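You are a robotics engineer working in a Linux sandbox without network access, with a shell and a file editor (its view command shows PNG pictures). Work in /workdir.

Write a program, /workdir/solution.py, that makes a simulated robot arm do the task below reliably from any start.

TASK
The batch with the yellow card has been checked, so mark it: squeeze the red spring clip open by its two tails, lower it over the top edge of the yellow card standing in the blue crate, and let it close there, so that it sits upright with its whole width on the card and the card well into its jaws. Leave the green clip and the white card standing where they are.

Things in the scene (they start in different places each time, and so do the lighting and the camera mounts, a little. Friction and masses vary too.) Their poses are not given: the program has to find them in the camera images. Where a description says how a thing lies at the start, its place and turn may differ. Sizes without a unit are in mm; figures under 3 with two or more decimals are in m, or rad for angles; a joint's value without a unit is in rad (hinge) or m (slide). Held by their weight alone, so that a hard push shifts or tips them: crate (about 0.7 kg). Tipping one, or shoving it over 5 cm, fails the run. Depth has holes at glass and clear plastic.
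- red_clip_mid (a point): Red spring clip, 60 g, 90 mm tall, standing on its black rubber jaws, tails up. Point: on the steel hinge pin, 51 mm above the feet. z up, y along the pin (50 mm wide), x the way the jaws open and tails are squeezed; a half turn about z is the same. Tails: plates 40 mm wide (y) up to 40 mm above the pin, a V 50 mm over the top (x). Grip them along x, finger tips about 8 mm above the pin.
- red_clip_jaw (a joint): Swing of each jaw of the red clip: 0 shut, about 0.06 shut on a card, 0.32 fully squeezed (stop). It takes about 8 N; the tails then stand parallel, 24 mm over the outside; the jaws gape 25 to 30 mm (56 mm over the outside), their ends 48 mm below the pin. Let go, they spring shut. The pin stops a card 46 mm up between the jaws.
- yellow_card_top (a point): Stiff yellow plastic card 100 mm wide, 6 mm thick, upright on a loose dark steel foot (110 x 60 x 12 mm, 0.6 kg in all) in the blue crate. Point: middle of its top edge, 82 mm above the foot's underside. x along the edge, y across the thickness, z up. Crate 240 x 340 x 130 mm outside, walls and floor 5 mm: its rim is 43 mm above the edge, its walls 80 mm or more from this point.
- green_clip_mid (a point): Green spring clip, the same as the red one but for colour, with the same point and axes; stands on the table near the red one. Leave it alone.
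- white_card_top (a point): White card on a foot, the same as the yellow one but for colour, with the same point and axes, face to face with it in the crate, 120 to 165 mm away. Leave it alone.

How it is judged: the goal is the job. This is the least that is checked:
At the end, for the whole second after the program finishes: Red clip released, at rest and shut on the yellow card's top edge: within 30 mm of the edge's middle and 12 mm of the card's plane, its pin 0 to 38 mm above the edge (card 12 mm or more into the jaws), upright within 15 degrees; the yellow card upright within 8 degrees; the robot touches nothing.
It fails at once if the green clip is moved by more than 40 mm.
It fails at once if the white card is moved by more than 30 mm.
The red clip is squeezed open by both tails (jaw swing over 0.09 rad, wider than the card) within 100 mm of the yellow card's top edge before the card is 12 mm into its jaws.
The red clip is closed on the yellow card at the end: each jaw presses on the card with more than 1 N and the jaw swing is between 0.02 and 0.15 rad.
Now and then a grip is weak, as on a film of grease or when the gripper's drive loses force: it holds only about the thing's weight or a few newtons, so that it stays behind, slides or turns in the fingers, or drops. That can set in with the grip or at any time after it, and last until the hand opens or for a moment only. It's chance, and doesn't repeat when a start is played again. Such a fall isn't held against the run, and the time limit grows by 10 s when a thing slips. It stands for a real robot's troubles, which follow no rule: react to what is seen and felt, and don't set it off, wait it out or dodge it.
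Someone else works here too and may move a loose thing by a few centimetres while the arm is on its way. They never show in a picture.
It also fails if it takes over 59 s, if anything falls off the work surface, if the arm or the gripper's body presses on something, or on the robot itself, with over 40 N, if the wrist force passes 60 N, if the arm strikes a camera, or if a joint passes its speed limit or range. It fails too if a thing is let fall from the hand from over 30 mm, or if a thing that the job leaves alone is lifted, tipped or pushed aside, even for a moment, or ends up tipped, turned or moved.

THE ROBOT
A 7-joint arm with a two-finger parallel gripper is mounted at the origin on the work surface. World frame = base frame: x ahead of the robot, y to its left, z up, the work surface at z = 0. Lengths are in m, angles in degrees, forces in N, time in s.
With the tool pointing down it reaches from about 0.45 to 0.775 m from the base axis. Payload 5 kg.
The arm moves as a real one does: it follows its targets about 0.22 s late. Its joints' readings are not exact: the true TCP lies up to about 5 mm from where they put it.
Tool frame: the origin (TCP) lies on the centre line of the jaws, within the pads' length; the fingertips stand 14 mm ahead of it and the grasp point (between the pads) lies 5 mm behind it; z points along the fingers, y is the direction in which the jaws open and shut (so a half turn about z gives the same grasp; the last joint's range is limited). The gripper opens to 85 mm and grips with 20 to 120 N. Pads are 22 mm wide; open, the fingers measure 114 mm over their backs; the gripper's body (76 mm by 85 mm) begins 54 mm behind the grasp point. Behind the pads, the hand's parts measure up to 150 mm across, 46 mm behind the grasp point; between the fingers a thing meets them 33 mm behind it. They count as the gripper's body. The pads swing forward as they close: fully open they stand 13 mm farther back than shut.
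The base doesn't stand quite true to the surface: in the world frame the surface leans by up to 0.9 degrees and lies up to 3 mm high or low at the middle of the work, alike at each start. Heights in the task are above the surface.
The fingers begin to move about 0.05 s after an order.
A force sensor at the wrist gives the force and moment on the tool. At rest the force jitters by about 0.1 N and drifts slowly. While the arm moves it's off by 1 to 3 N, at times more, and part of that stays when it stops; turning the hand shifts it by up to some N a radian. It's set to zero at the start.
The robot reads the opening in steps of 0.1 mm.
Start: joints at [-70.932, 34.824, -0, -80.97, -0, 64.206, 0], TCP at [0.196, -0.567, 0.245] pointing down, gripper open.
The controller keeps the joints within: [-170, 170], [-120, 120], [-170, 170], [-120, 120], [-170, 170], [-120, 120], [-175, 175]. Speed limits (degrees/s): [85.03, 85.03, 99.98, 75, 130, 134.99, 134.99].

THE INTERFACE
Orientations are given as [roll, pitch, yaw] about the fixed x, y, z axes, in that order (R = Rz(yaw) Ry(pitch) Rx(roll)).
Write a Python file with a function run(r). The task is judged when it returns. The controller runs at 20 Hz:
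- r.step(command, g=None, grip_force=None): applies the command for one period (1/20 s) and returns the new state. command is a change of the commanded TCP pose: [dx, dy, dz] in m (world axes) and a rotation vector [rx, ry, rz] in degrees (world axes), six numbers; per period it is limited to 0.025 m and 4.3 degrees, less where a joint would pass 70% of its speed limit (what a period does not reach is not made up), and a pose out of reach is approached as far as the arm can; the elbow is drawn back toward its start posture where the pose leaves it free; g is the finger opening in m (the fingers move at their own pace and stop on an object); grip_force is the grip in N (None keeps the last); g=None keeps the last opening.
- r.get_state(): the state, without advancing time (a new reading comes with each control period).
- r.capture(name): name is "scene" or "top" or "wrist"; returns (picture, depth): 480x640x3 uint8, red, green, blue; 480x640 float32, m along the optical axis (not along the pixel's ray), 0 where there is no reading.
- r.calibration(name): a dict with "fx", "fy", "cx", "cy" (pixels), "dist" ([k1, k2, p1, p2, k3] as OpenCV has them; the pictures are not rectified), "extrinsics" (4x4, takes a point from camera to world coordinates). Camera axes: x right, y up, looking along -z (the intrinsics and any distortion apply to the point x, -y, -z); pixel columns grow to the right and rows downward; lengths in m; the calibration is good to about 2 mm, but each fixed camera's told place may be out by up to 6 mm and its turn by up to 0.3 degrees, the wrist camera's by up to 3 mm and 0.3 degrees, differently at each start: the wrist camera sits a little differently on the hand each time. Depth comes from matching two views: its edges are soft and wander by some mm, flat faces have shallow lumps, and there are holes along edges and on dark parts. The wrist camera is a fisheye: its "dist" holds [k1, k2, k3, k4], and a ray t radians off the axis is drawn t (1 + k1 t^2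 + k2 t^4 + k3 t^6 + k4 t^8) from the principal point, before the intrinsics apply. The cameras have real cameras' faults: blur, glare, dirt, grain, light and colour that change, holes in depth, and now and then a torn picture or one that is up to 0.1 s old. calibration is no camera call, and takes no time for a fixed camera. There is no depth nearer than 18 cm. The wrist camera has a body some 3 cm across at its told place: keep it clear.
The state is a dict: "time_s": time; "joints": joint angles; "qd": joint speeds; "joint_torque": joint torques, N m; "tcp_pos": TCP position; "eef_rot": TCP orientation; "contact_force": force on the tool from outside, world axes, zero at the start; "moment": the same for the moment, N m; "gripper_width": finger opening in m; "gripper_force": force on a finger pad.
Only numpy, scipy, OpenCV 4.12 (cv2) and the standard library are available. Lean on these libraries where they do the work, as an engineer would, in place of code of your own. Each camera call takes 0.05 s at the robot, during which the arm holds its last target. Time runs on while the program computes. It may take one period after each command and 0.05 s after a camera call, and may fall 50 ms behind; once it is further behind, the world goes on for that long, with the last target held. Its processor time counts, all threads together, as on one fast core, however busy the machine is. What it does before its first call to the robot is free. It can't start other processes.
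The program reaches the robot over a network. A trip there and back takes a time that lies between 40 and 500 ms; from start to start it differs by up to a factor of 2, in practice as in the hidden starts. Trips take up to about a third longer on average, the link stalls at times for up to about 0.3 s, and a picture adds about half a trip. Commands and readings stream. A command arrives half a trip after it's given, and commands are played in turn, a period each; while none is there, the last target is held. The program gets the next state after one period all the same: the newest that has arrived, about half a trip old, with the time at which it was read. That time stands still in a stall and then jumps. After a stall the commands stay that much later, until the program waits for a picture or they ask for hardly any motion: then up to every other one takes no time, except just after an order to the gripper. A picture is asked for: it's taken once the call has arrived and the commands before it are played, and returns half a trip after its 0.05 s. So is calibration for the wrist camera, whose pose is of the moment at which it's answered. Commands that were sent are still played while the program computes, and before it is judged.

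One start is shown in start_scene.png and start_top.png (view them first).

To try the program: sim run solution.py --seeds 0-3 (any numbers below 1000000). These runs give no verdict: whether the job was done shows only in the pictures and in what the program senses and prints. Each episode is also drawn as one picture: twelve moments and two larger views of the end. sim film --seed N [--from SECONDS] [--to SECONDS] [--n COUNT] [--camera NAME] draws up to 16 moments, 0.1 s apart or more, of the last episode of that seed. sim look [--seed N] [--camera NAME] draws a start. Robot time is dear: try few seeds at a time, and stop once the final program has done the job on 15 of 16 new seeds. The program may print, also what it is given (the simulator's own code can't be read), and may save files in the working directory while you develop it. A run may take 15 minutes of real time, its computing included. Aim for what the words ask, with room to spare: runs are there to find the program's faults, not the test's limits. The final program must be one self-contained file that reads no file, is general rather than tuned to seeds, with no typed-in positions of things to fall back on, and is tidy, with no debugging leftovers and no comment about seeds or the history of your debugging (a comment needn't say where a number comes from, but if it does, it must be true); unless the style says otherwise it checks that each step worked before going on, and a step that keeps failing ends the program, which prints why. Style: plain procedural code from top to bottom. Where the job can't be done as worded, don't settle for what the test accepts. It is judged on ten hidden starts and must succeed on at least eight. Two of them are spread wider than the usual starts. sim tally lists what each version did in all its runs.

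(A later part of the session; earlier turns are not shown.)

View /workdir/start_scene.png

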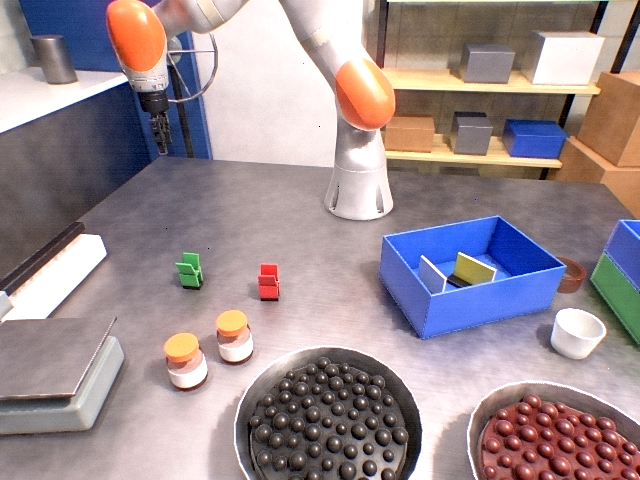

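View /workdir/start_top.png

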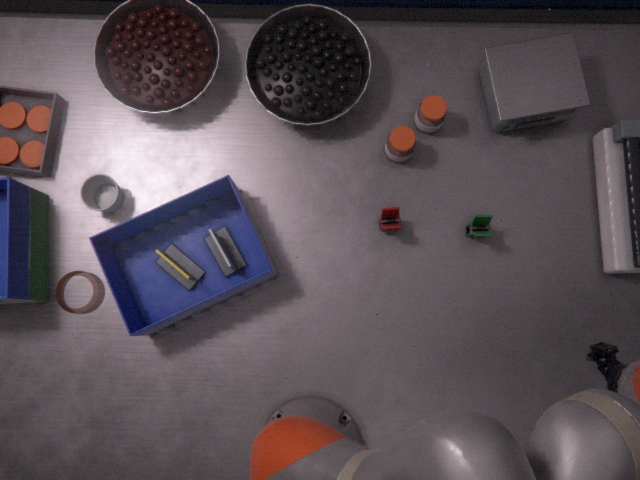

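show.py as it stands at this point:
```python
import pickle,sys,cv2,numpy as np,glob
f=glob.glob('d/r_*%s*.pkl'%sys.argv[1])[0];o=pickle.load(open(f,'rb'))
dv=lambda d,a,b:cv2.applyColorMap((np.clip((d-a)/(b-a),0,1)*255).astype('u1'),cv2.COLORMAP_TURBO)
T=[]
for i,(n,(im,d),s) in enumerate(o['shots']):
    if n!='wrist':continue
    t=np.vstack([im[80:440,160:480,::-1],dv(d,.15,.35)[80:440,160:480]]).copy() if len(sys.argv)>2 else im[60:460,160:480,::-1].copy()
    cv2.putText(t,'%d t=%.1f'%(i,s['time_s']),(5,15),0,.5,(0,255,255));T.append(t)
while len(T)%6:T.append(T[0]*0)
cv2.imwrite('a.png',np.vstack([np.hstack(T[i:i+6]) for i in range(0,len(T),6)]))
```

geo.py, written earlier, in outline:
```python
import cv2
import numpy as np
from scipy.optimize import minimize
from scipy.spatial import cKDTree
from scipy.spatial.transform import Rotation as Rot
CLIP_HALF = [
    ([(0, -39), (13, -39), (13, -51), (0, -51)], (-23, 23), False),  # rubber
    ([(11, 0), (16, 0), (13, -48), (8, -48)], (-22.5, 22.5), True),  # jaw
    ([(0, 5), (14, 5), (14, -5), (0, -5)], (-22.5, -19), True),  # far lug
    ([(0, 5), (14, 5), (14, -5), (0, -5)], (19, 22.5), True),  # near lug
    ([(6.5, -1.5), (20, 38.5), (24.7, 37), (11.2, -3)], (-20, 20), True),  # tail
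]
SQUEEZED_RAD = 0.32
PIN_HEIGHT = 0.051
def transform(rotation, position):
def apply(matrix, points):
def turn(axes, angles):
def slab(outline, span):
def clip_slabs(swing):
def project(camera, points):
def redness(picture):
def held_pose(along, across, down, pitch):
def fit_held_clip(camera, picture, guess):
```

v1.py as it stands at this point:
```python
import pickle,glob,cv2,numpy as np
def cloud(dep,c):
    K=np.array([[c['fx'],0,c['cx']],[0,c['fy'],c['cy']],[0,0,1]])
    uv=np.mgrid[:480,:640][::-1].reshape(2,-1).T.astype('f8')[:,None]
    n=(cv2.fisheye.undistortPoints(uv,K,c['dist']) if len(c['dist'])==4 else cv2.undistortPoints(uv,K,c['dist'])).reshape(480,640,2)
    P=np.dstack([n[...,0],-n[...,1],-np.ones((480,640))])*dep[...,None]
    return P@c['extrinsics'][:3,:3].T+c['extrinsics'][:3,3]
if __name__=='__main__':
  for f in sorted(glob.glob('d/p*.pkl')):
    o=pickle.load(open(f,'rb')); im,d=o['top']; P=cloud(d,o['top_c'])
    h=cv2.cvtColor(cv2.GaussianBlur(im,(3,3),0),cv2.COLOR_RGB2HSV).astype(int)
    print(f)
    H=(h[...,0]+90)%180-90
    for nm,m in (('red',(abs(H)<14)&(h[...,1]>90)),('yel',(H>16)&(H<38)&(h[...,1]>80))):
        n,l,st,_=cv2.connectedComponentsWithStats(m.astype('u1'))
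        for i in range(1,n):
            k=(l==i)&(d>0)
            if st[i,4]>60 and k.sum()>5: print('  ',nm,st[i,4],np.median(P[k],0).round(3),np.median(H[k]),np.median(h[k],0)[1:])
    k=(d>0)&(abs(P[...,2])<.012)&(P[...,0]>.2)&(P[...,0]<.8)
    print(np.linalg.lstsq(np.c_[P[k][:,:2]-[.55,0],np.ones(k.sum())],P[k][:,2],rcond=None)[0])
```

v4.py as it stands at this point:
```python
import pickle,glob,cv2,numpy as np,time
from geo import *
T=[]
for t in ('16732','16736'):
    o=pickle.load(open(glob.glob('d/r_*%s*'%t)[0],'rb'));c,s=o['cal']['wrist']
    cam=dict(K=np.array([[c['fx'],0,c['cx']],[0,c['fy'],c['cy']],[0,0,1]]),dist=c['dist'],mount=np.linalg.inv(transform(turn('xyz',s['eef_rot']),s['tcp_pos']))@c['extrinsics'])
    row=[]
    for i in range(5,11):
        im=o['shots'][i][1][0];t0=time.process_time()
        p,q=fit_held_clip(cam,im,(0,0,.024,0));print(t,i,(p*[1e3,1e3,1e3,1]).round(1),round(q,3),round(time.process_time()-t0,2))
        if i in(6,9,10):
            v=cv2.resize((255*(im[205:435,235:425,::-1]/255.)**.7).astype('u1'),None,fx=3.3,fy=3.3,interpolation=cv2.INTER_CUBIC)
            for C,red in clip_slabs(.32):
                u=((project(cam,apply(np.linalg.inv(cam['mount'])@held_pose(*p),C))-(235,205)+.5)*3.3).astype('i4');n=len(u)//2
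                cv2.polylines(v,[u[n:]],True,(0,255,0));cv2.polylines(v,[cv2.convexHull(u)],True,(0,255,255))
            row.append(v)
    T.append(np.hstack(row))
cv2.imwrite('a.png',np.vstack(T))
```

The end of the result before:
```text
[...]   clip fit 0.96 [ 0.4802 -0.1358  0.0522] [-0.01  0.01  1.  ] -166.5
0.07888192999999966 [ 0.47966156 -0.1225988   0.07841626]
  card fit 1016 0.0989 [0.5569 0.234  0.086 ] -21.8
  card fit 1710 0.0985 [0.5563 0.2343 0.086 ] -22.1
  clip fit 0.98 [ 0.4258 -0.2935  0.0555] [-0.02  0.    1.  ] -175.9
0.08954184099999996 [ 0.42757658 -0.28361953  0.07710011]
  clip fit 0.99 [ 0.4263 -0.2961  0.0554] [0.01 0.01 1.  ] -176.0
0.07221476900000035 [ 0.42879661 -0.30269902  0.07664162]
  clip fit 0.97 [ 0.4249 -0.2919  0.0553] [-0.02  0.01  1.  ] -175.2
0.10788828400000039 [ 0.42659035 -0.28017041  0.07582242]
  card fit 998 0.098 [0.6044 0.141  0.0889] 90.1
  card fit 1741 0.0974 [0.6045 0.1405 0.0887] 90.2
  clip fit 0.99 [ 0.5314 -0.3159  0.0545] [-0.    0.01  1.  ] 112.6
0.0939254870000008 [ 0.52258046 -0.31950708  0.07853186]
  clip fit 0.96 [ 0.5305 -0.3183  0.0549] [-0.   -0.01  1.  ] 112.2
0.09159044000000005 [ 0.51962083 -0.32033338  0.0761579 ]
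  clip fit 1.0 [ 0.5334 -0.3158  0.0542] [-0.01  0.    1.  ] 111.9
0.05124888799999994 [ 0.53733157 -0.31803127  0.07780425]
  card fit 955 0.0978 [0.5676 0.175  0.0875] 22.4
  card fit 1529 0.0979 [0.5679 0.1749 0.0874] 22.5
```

```bash
cd /workdir; sim run dev.py --seeds 6-11
```

```text
seed 6: ran (22.59 s, 0.51 s of it while the program computed)
  peaks (forces smoothed over 0.04 s; joint_speed as a share of its limit): {'wrist_N': 11.02, 'joint_speed': 0.37}
  printed:
    spot [0.58467233 0.10629926 0.082     ] 72.44841 [ 0.53372472 -0.22420646  0.06173691]
      clip fit 0.99 [ 0.5329 -0.2222  0.0555] [-0.01  0.    1.  ] -164.9
      clip fit 0.99 [ 0.5345 -0.2233  0.0555] [0.   0.01 1.  ] -165.4
      held 10.0 [-0.9  2.  23.8 -3.4] 0.86 0.023232
      held 13.4 [-1.2  1.6 24.  -3.3] 0.88 0.023232
      card fit 851 0.0785 [0.5907 0.104  0.0899] 73.8
      held 15.6 [-0.5  1.8 22.4 -3.9] 0.87 0.023232
      card fit 792 0.0515 [0.5907 0.1042 0.0897] 73.1
      held 17.9 [ 0.5  1.6 21.6 -2.4] 0.85 0.023232
      clip fit 0.96 [0.5906 0.1042 0.1113] [-0.01 -0.01  1.  ] -107.2
      card fit 437 0.0977 [0.59   0.1041 0.0898] 73.6
    clip on the card: 0 mm along, -1 mm across, pin 22 mm above the edge, leaning 1 degrees
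    rec 1.4426_17142
seed 7: ran (27.22 s, 0.47 s of it while the program computed)
  peaks (forces smoothed over 0.04 s; joint_speed as a share of its limit): {'wrist_N': 9.76, 'joint_speed': 0.4}
  printed:
    spot [0.48561674 0.32301724 0.082     ] 1.8019758 [ 0.50603974 -0.27408043  0.06310608]
      clip fit 0.99 [ 0.5071 -0.2778  0.0542] [-0.02  0.01  1.  ] 122.8
      clip fit 0.99 [ 0.5072 -0.2771  0.0543] [-0.01  0.    1.  ] 122.8
      held 9.7 [-0.5  0.  23.4 -3.4] 0.86 0.023232
      held 14.2 [ 1.1  0.1 21.  -3.5] 0.91 0.023232
      card fit 278 0.0356 [0.4693 0.3258 0.0872] 0.2
      held 16.2 [ 1.2  0.1 21.3 -3.4] 0.91 0.023232
      held 17.7 [ 1.1  0.1 21.3 -3.1] 0.91 0.023232
      held 18.0 [ 1.   0.1 21.5 -3.1] 0.91 0.023232
      held 18.4 [ 1.   0.1 21.5 -3.1] 0.91 0.023232
      card fit 360 0.0436 [0.4853 0.3253 0.087 ] 1.5
      held 20.4 [ 1.   0.1 21.3 -3.1] 0.91 0.023232
      card fit 210 0.0421 [0.4839 0.3272 0.087 ] 0.2
      held 22.7 [ 1.1  0.1 21.1 -3. ] 0.91 0.023232
      clip fit 0.97 [0.4827 0.3267 0.1079] [-0.  0.  1.] -179.7
      card fit 262 0.0929 [0.4836 0.3268 0.087 ] 0.5
    clip on the card: -1 mm along, -0 mm across, pin 21 mm above the edge, leaning 0 degrees
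    rec 1.4529_17151
seed 8: ran (24.32 s, 0.31 s of it while the program computed)
  peaks (forces smoothed over 0.04 s; joint_speed as a share of its limit): {'wrist_N': 10.48, 'joint_speed': 0.54}; upsets: ['red_clip was moved 16 mm at 2.8 s']
  printed:
    spot [0.43677047 0.13462086 0.082     ] -34.13526 [ 0.40401918 -0.29632541  0.06684986]
      clip fit 0.97 [ 0.4169 -0.2761  0.0549] [-0.    0.01  1.  ] 179.3
      clip fit 1.0 [ 0.417  -0.277   0.0547] [-0.    0.01  1.  ] 179.1
      held 10.4 [-0.1 -0.1 22.  -4.5] 0.9 0.023232
      held 14.6 [ 0.9  0.1 20.9 -2.7] 0.87 0.023232
      card fit 1040 0.0949 [0.4414 0.1424 0.0884] -33.8
      held 16.8 [ 0.9  0.1 20.9 -2.7] 0.89 0.023232
      card fit 871 0.0538 [0.4421 0.1417 0.0883] -33.0
      held 19.4 [ 0.9  0.1 20.9 -2.7] 0.88 0.023232
      clip fit 0.95 [0.4411 0.1419 0.1086] [0.01 0.01 1.  ] 146.3
      card fit 505 0.0983 [0.4421 0.1415 0.0884] -33.2
    clip on the card: -1 mm along, -0 mm across, pin 20 mm above the edge, leaning 1 degrees
    rec 1.4787_17144
seed 9: ran (24.03 s, 0.14 s of it while the program computed)
  peaks (forces smoothed over 0.04 s; joint_speed as a share of its limit): {'wrist_N': 14.0, 'joint_speed': 0.56}; upsets: ['red_clip was moved 22 mm at 2.9 s']
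  printed:
    spot [0.52327579 0.20902671 0.082     ] 35.568996 [ 0.53768698 -0.16373036  0.06392732]
      clip fit 0.98 [ 0.5084 -0.1816  0.0545] [-0.01 -0.01  1.  ] 70.3
      clip fit 0.98 [ 0.5118 -0.1802  0.0544] [-0.01  0.    1.  ] 70.7
      held 11.3 [-0.7  2.1 24.3 -4.2] 0.89 0.023232
      held 14.9 [-0.9  2.  23.2 -4.3] 0.88 0.023232
      card fit 740 0.0723 [0.5197 0.2015 0.0887] 35.0
      held 16.9 [-1.4  1.9 23.9 -3.9] 0.87 0.023232
      card fit 830 0.0524 [0.5202 0.2012 0.0883] 36.0
      held 19.3 [-1.4  1.9 23.9 -3.9] 0.86 0.023232
      clip fit 0.96 [0.5214 0.2019 0.112 ] [-0.01  0.01  1.  ] -144.7
      card fit 452 0.0975 [0.5198 0.2013 0.0886] 35.8
    clip on the card: 2 mm along, -0 mm across, pin 23 mm above the edge, leaning 1 degrees
    rec 1.4614_17146
seed 10: ran (26.47 s, 0.23 s of it while the program computed)
  peaks (forces smoothed over 0.04 s; joint_speed as a share of its limit): {'wrist_N': 10.38, 'joint_speed': 0.37}
  printed:
    spot [0.55356753 0.17063469 0.082     ] -84.69161 [ 0.49253297 -0.27758139  0.05395731]
      clip fit 0.98 [ 0.49   -0.283   0.0525] [-0.01  0.01  1.  ] 105.2
      clip fit 0.99 [ 0.4921 -0.2825  0.0522] [-0.    0.01  1.  ] -75.2
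      held 10.9 [ 0.6 -0.9 21.2 -4. ] 0.84 0.023232
      held 16.8 [ 0.8 -0.8 22.  -3.6] 0.85 0.023232
      card fit 711 0.071 [0.5608 0.1633 0.0857] 95.0
      held 19.0 [ 0.7 -0.9 22.1 -3.6] 0.85 0.023232
      card fit 769 0.0514 [0.5614 0.1643 0.0857] 96.4
      held 21.6 [ 1.5 -0.9 21.  -4. ] 0.83 0.023232
      clip fit 0.96 [0.5614 0.1632 0.1065] [ 0.   -0.01  1.  ] 96.4
      card fit 456 0.0987 [0.5609 0.1641 0.0856] 96.6
    clip on the card: -1 mm along, -0 mm across, pin 21 mm above the edge, leaning 1 degrees
    rec 1.4653_17189
seed 11: ran (23.92 s, 0.23 s of it while the program computed)
  peaks (forces smoothed over 0.04 s; joint_speed as a share of its limit): {'wrist_N': 10.47, 'joint_speed': 0.35}
  printed:
    spot [0.56594527 0.01189461 0.082     ] -9.899718 [ 0.48158183 -0.27498233  0.06625502]
      clip fit 1.0 [ 0.475  -0.29    0.0529] [0.   0.01 1.  ] 126.2
      clip fit 0.99 [ 0.4749 -0.2876  0.0528] [-0.    0.01  1.  ] 125.7
      held 10.4 [-0.1  1.9 22.3 -3.5] 0.81 0.023232
      held 13.9 [-0.4  1.9 22.8 -3.8] 0.87 0.023232
      card fit 798 0.0777 [0.5641 0.0077 0.0874] -10.8
      held 16.2 [-0.2  1.9 22.1 -3.2] 0.88 0.023232
      card fit 812 0.0513 [0.5639 0.0076 0.0874] -10.8
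      held 18.9 [-0.2  1.9 22.1 -3.2] 0.87 0.023232
      clip fit 0.96 [0.5637 0.0076 0.1087] [-0.  0.  1.] 169.0
      card fit 451 0.0979 [0.5637 0.0075 0.0874] -10.6
    clip on the card: 0 mm along, 0 mm across, pin 21 mm above the edge, leaning 0 degrees
    rec 1.4786_17187
seed 6 drawn, picture: /workdir/pics/film_17_6.png
seed 7 drawn, picture: /workdir/pics/film_17_7.png
seed 8 drawn, picture: /workdir/pics/film_17_8.png
seed 9 drawn, picture: /workdir/pics/film_17_9.png
seed 10 drawn, picture: /workdir/pics/film_17_10.png
seed 11 drawn, picture: /workdir/pics/film_17_11.png
6 run
```

```bash
cd /workdir; python3 show.py 17151 d; python3 - <<'E'
import pickle,glob,cv2,numpy as np
o=pickle.load(open(glob.glob('d/r_*17151*')[0],'rb'))
for i in (5,6,7,10,11):
    im=cv2.GaussianBlur(o['shots'][i][1][0],(3,3),0)
    print(i,[im[v,326].tolist() for v in range(150,240,12)])
E
```

View /workdir/a.png

```text
5 [[158, 161, 131], [149, 153, 124], [144, 148, 121], [140, 144, 121], [135, 139, 121], [133, 138, 122], [126, 132, 121], [119, 137, 164]]
6 [[177, 177, 150], [177, 177, 149], [177, 177, 149], [177, 177, 148], [177, 177, 146], [177, 177, 146], [177, 177, 146], [177, 177, 147]]
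7 [[177, 177, 142], [177, 177, 143], [177, 177, 144], [177, 177, 145], [177, 177, 150], [177, 177, 152], [177, 177, 152], [177, 177, 153]]
10 [[175, 177, 168], [177, 177, 143], [177, 177, 142], [177, 177, 143], [177, 177, 142], [177, 177, 142], [177, 177, 144], [177, 177, 144]]
11 [[173, 176, 156], [176, 177, 173], [177, 177, 153], [177, 177, 150], [177, 177, 149], [177, 177, 149], [177, 177, 149], [177, 177, 145]]
```

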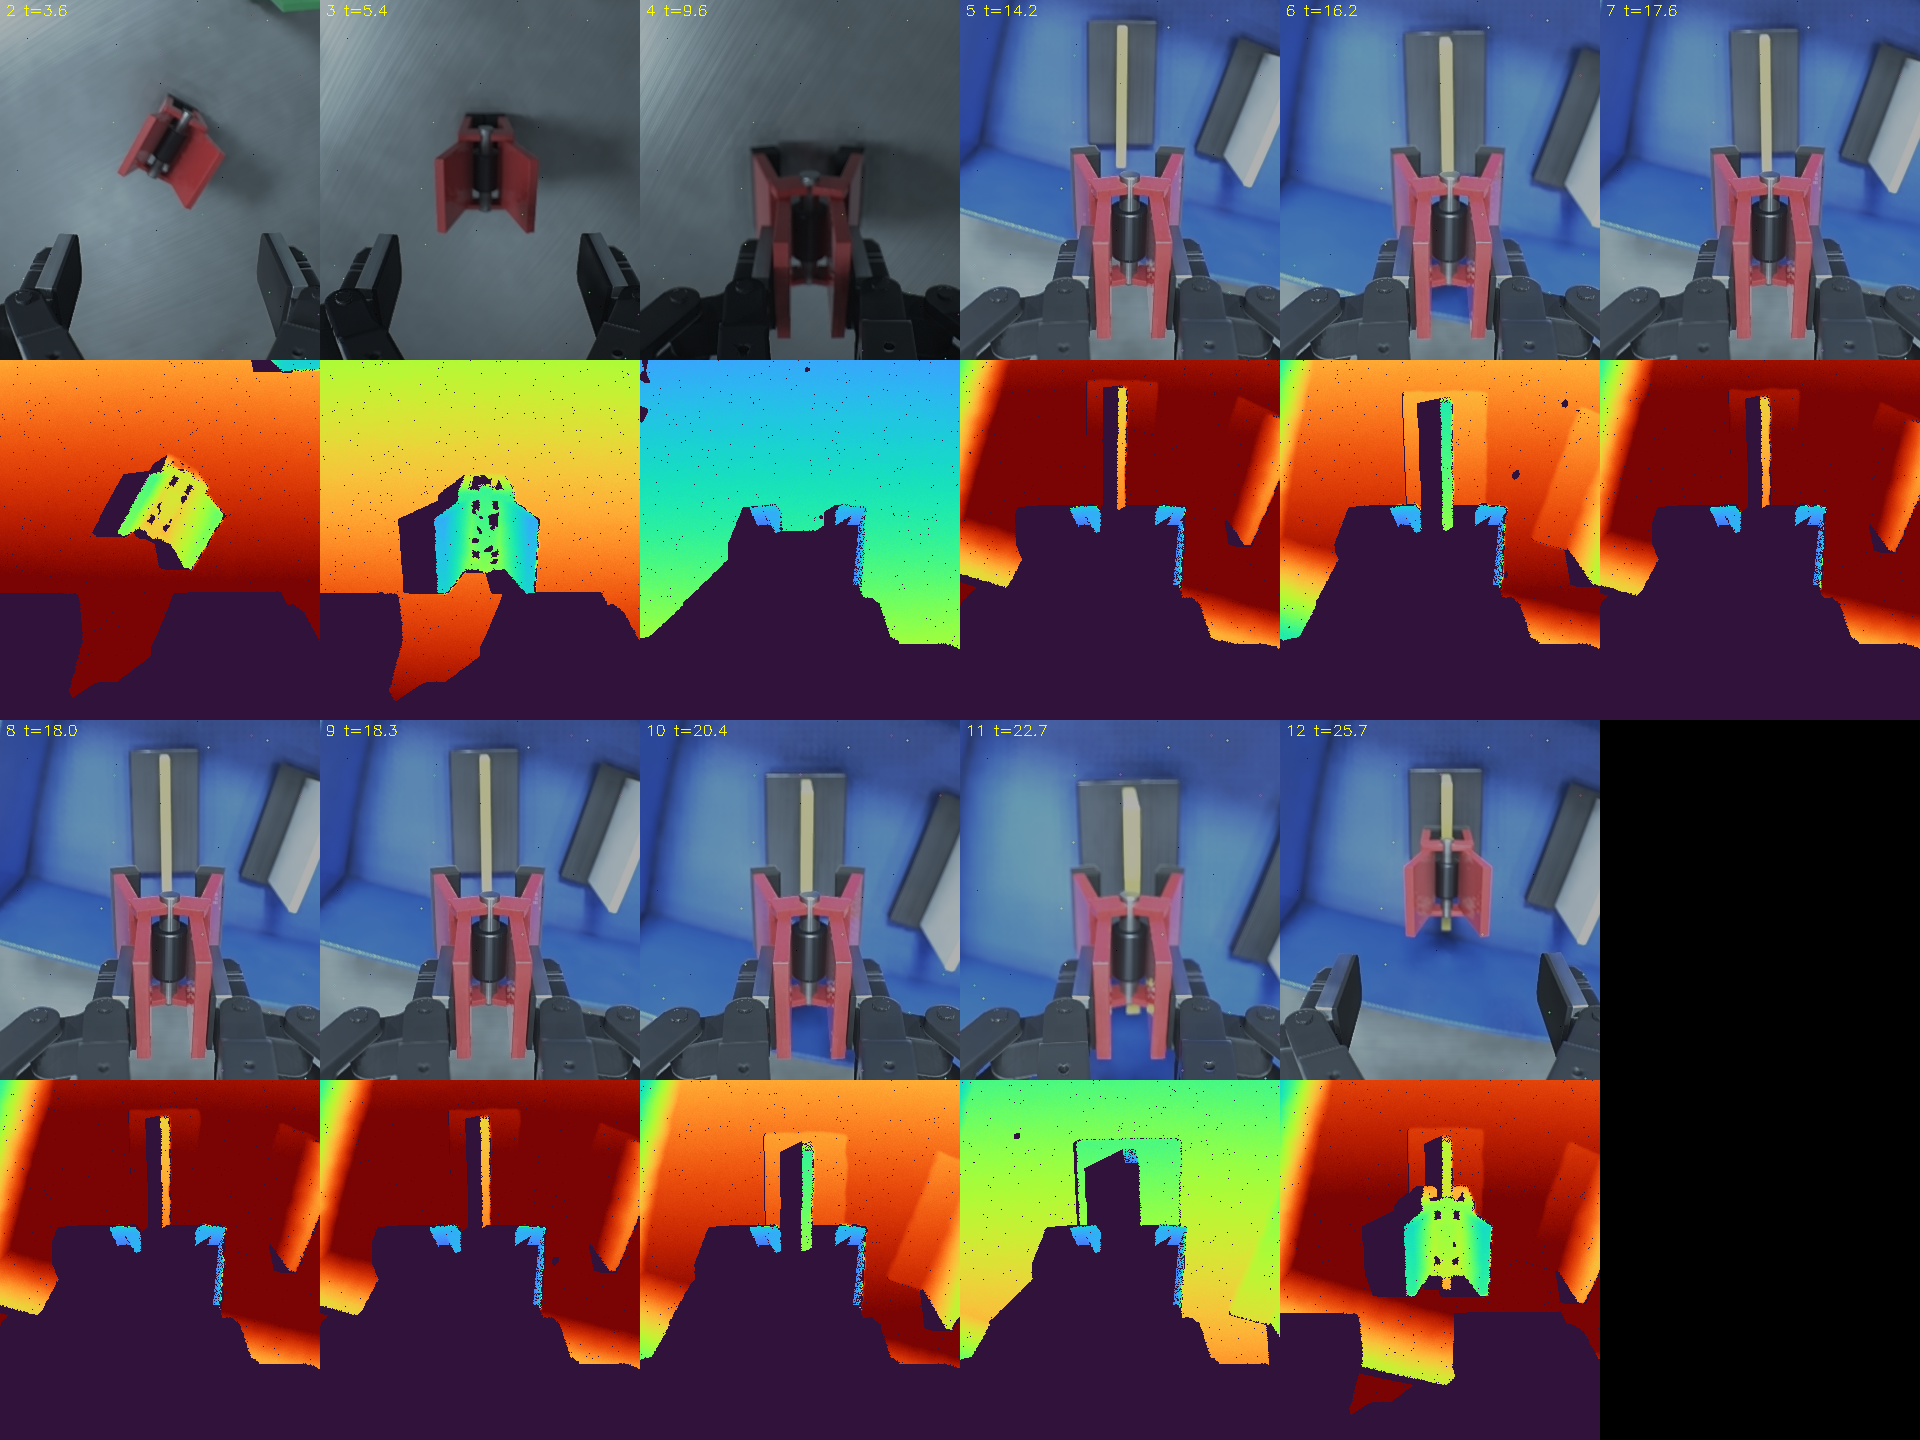

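```bash
cd /workdir; cat > v6.py <<'E'
import pickle,glob,numpy as np,geo
from geo import *
D=[]
for f in sorted(glob.glob('d/r_*')):
    o=pickle.load(open(f,'rb'));c,s=o['cal']['wrist']
    cam=dict(K=np.array([[c['fx'],0,c['cx']],[0,c['fy'],c['cy']],[0,0,1]]),dist=c['dist'],mount=np.linalg.inv(transform(turn('xyz',s['eef_rot']),s['tcp_pos']))@c['extrinsics'])
    L=[x[1][0] for x in o['shots'] if x[0]=='wrist' and .02<x[2]['gripper_width']<.025]
    D+=[(cam,L[0]),(cam,L[-2])]
    s=o['log'][len(o['log'])*2//3][0];q=np.radians(s['joints']);print(s['joints'].round(1),s['tcp_pos'].round(4),.36+.42*np.cos(q[1])+.4*np.cos(q[1]-q[3])-s['tcp_pos'][2],.42*np.sin(q[1])+.4*np.sin(q[1]-q[3])-np.hypot(*s['tcp_pos'][:2]))
def setm(p):
    a,b,c,d,e,f,g,h,i,j=p
    geo.CLIP_HALF[1]=([(a-5,j),(a,j),(b,c),(b-5,c)],(-d,d),True)
    geo.CLIP_HALF[2]=([(0,e),(f,e),(f,-g),(0,-g)],(-d,-h),True);geo.CLIP_HALF[3]=(geo.CLIP_HALF[2][0],(h,d),True)
    geo.CLIP_HALF[4]=([(6.5,-1.5),(20,38.5),(24.7,37),(11.2,-3)],(-i,i),True)
def ev(p):
    setm(p);R=np.array([np.r_[x[0],x[1]] for x in (fit_held_clip(c,im,(0,0,.023,0)) for c,im in D)]);return R
p=np.array([16,13,-48,22.5,5,14,5,19,20,0.]);cost=lambda R:-R[:,4].mean()+.002*abs(R[:,3]).mean()
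R=ev(p);b=cost(R);print(R.mean(0),R.std(0))
for it in range(2):
  for k in (0,1,2,3,4,5,6,7,9):
    for s in (-1,1):
        while True:
            q=p.copy();q[k]+=s*(1 if it==0 else .5);R2=ev(q)
            if cost(R2)<b-5e-4:p,b,R=q,cost(R2),R2
            else:break
  print(p,R.mean(0),R.std(0))
E
python3 v6.py
```

```text
[  1.8  33.7  10.4 -83.4  -6.4  63.4 -59.5] [0.5813 0.0899 0.245 ] 0.2817702953855096 0.0010611070861289429
[ 31.2  34.3   5.3 -89.   -3.5  56.9  37.2] [0.4682 0.3259 0.2029] 0.28445082075872963 0.0004032059856537984
[ 20.4  27.5   0.9 -92.8  -0.5  59.7 -14. ] [0.5029 0.1945 0.245 ] 0.2853749797499079 2.5161857528654963e-05
[  2.1  32.8  18.3 -86.1 -11.   62.9 -72.6] [0.5559 0.1457 0.245 ] 0.2744342029350934 0.0031678509842294478
[ 14.3  37.5  -2.1 -78.7   1.5  63.8  38.2] [0.5993 0.1373 0.2311] 0.28523179779111274 -7.067922594972131e-06
[ 16.3  28.2  12.1 -94.2  -6.7  58.3   0. ] [0.4839 0.2285 0.2344] 0.2812418337526725 0.0012127052866581778
[ -4.   31.1   7.  -88.5  -4.1  60.6  14.8] [0.5642 0.0096 0.2378] 0.28386446954347067 0.00038098727589952475
[  14.4   18.6    4.5 -106.4   -1.7   55.    53.5] [0.4388 0.1435 0.2431] 0.28502591422449375 8.033484253505696e-05
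[-1.86571312e-04  7.88983471e-04  2.35656415e-02 -3.64648223e+00
  8.62709906e-01] [0.00101502 0.00099588 0.00271726 0.40658137 0.0255495 ]
[ 16.   12.  -46.   22.5   5.   14.    5.   19.   20.    0. ] [ 4.37043647e-04  7.58630669e-04  2.24874394e-02 -3.69336726e+00
  8.72757703e-01] [0.0009284  0.00098426 0.00277329 0.46657635 0.02896591]
[ 16.   12.  -46.   22.    5.   14.    5.   18.5  20.    0. ] [ 8.92272733e-04  7.37535369e-04  2.20126822e-02 -3.99055083e+00
  8.74585621e-01] [0.00089583 0.00096686 0.00264957 0.38924459 0.02906483]
```

```bash
cd /workdir; cat > v4.py <<'E'
import pickle,glob,cv2,numpy as np,time
from geo import *
T=[]
for t,i in (('17151',5),('17187',5)):
    o=pickle.load(open(glob.glob('d/r_*%s*'%t)[0],'rb'));c,s=o['cal']['wrist']
    cam=dict(K=np.array([[c['fx'],0,c['cx']],[0,c['fy'],c['cy']],[0,0,1]]),dist=c['dist'],mount=np.linalg.inv(transform(turn('xyz',s['eef_rot']),s['tcp_pos']))@c['extrinsics'])
    row=[]
    im,d=o['shots'][i][1]
    p,q=fit_held_clip(cam,im,(0,0,.024,0));print(t,i,(p*[1e3,1e3,1e3,1]).round(1),round(q,3))
    from v1 import cloud
    P=cloud(d,dict(c,extrinsics=cam['mount']));k=(d>0)&(d<.23)&(P[...,2]<.08)&(abs(P[...,1])<.035);k[250:]=0
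    Q=P[k]
    for z in np.arange(.04,.078,.005): 
        m=abs(Q[:,2]-z)<.0025
        if m.sum()>10: print(round(z,3),m.sum(),np.percentile(Q[m,0],[50,90]).round(4))
    for p in (p,(0,p[1],.021,0),(0.001,p[1],.018,0)):
            v=cv2.resize((255*(im[205:435,235:425,::-1]/255.)**.7).astype('u1'),None,fx=3.3,fy=3.3,interpolation=cv2.INTER_CUBIC)
            for C,red in clip_slabs(.32):
                u=((project(cam,apply(np.linalg.inv(cam['mount'])@held_pose(*p),C))-(235,205)+.5)*3.3).astype('i4');n=len(u)//2
                cv2.polylines(v,[u[n:]],True,(0,255,0));cv2.polylines(v,[cv2.convexHull(u)],True,(0,255,255))
            row.append(v)
    T.append(np.hstack(row))
cv2.imwrite('a.png',np.vstack(T))
E
python3 v4.py
```

View /workdir/a.png

```text
17151 5 [ 1.   0.1 21.3 -3.2] 0.909
0.04 12 [0.0225 0.0229]
0.045 107 [0.0226 0.0229]
0.05 86 [0.0225 0.0227]
0.055 196 [0.022  0.0227]
0.06 392 [0.0219 0.0229]
0.065 131 [0.0225 0.0229]
0.07 32 [0.0218 0.0222]
0.075 13 [0.0204 0.021 ]
17187 5 [-0.2  1.9 22.7 -3.7] 0.87
0.045 93 [0.0223 0.0227]
0.05 101 [0.0224 0.0228]
0.055 182 [0.0219 0.0227]
0.06 368 [0.0218 0.0228]
0.065 128 [0.0225 0.0229]
0.07 24 [0.0214 0.0227]
0.075 16 [0.0198 0.0204]
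```

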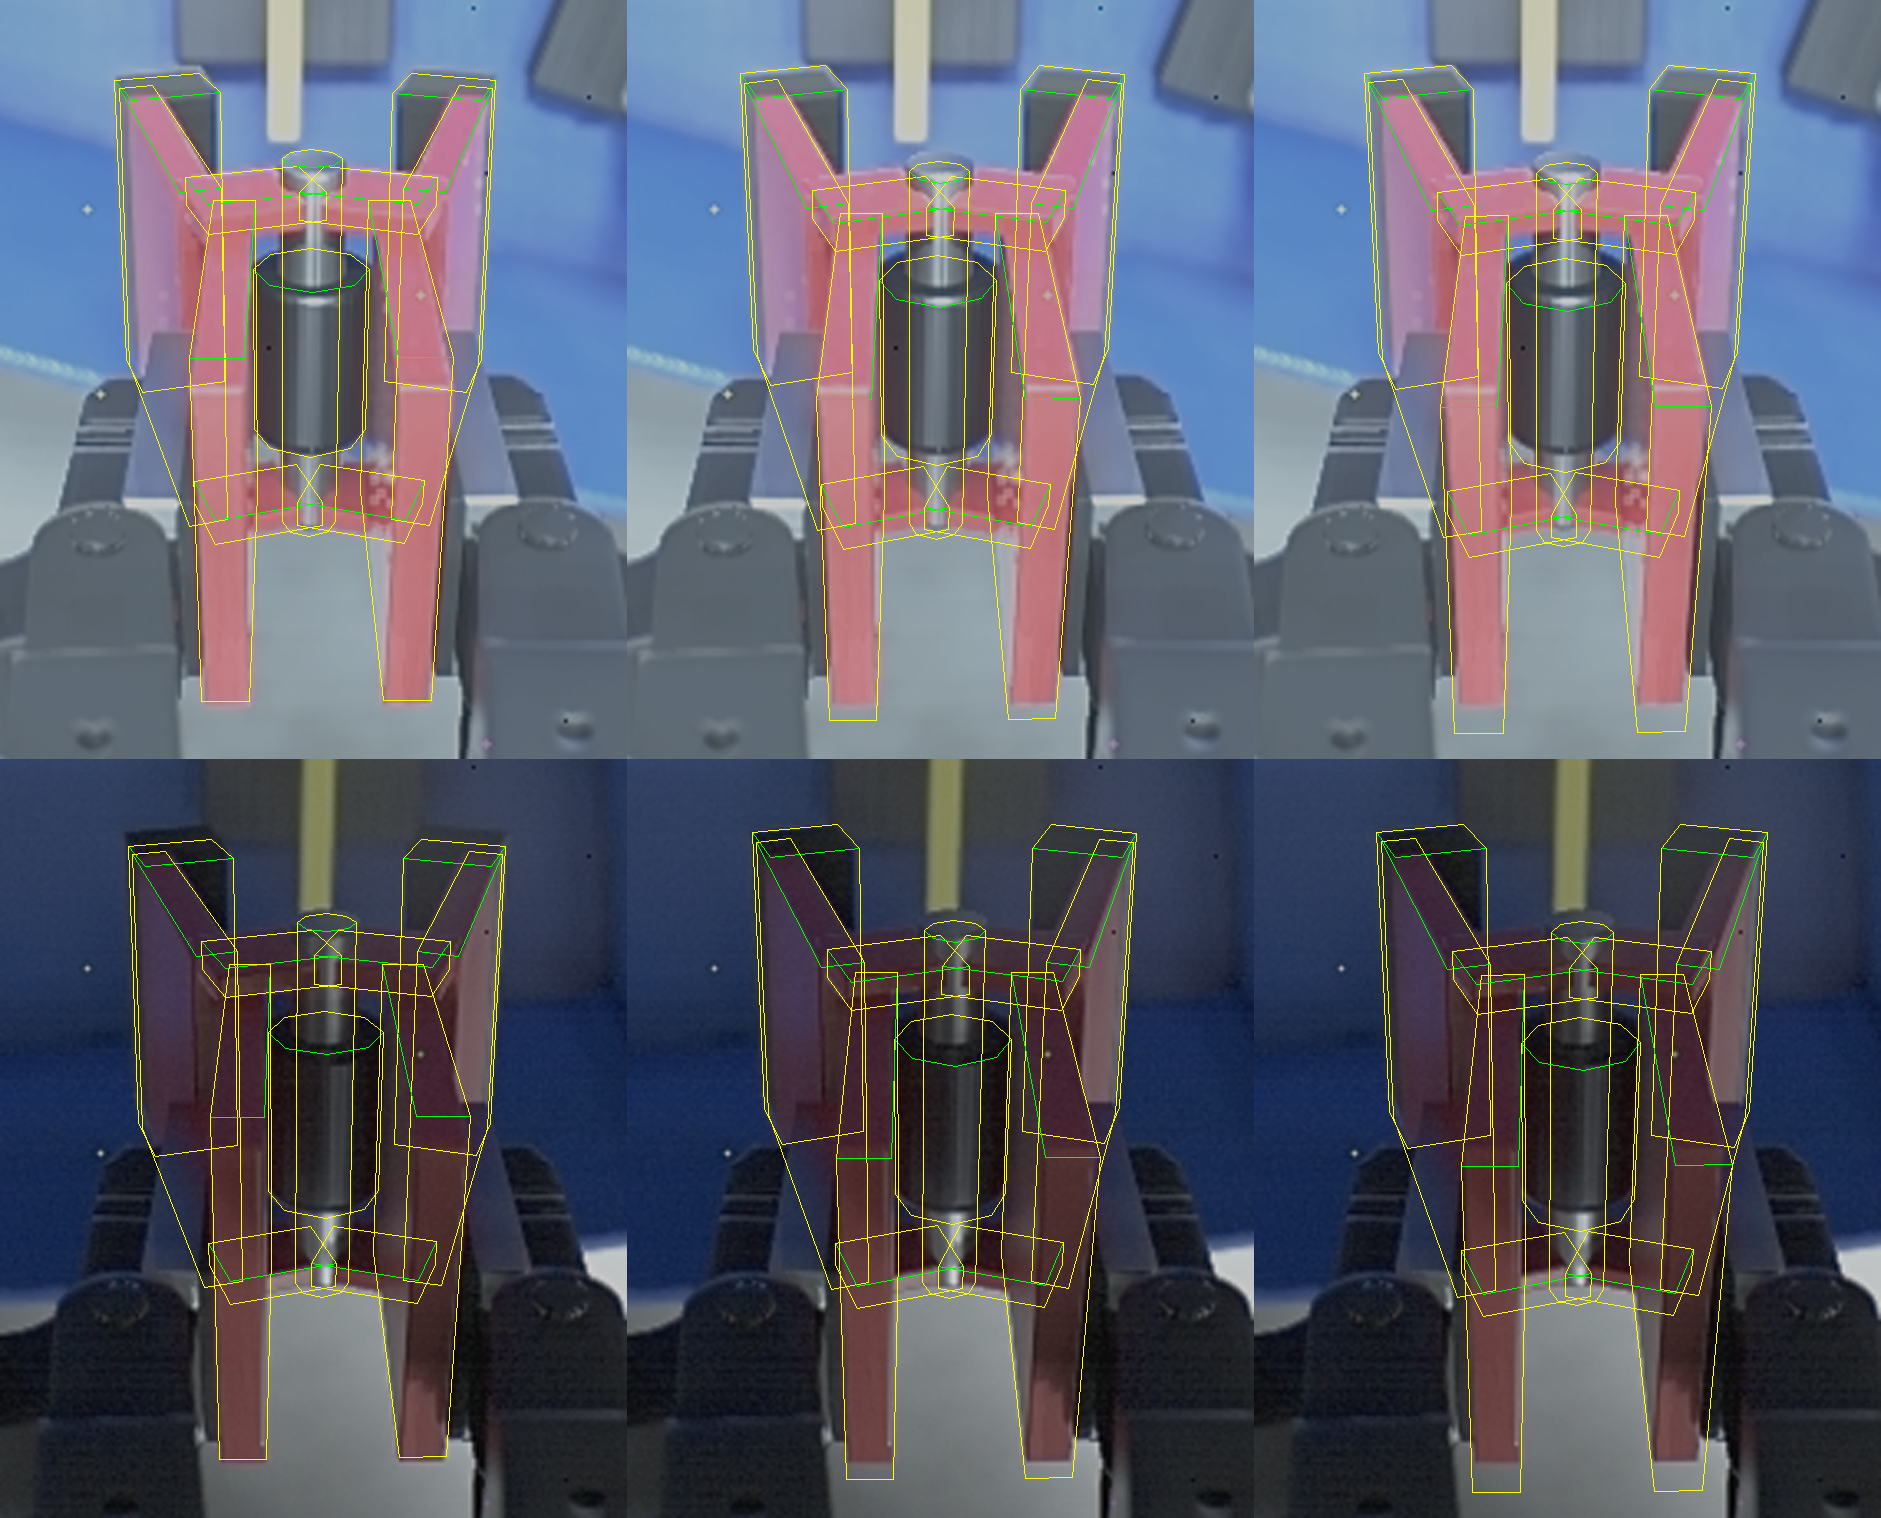

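```bash
cd /workdir; python3 - <<'E'
s=open('v6.py').read()
s=s.replace("p=np.array([16,13,-48,22.5,5,14,5,19,20,0.])","hp=geo.held_pose;geo.held_pose=lambda a,b,c,d:hp(a,b,c,0)\np=np.array([16,12,-44,22,5,14,5,19,20,0.,0])").replace("+.002*abs(R[:,3]).mean()","").replace("h,i,j=p","h,i,j,t=p").replace("(20,38.5),(24.7,37)","(20+t/3,38.5+t),(24.7+t/3,37+t)").replace("(0,1,2,3,4,5,6,7,9)","(0,1,2,3,4,5,6,7,9,10)").replace("range(2)","range(3)").replace(";print(s['joints']",";(s['joints']")
s+="geo.held_pose=hp;R=ev(p);print(R.mean(0),R.std(0))\n"
open('v6.py','w').write(s)
E
python3 v6.py
```

```text
[7.89674628e-04 7.64014131e-04 2.28118873e-02 1.03836057e+00
 8.66312232e-01] [8.68642140e-04 9.81852353e-04 2.67491666e-03 2.31779525e+00
 2.81191348e-02]
[ 16.  12. -44.  22.   6.  14.   5.  19.  20.   0.  -1.] [1.26637976e-03 7.44768755e-04 2.19273571e-02 1.74942277e+00
 8.68415300e-01] [8.58151233e-04 9.67728650e-04 2.60761449e-03 2.86360190e+00
 2.89734690e-02]
[ 16.   12.  -44.   21.5   6.   14.    5.   19.   20.    0.   -1. ] [1.62805601e-03 7.63227560e-04 2.15979555e-02 1.70730494e+00
 8.69007505e-01] [9.11499156e-04 9.40527897e-04 2.78746259e-03 2.87305295e+00
 2.88771093e-02]
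[ 16.   12.  -44.   21.5   6.   14.    5.   19.   20.    0.   -1. ] [1.62805601e-03 7.63227560e-04 2.15979555e-02 1.70730494e+00
 8.69007505e-01] [9.11499156e-04 9.40527897e-04 2.78746259e-03 2.87305295e+00
 2.88771093e-02]
[ 1.80633647e-03  7.16635883e-04  2.07544782e-02 -2.82562350e+00
  8.74193151e-01] [0.00094591 0.00092987 0.00288445 0.58280421 0.02907138]
```

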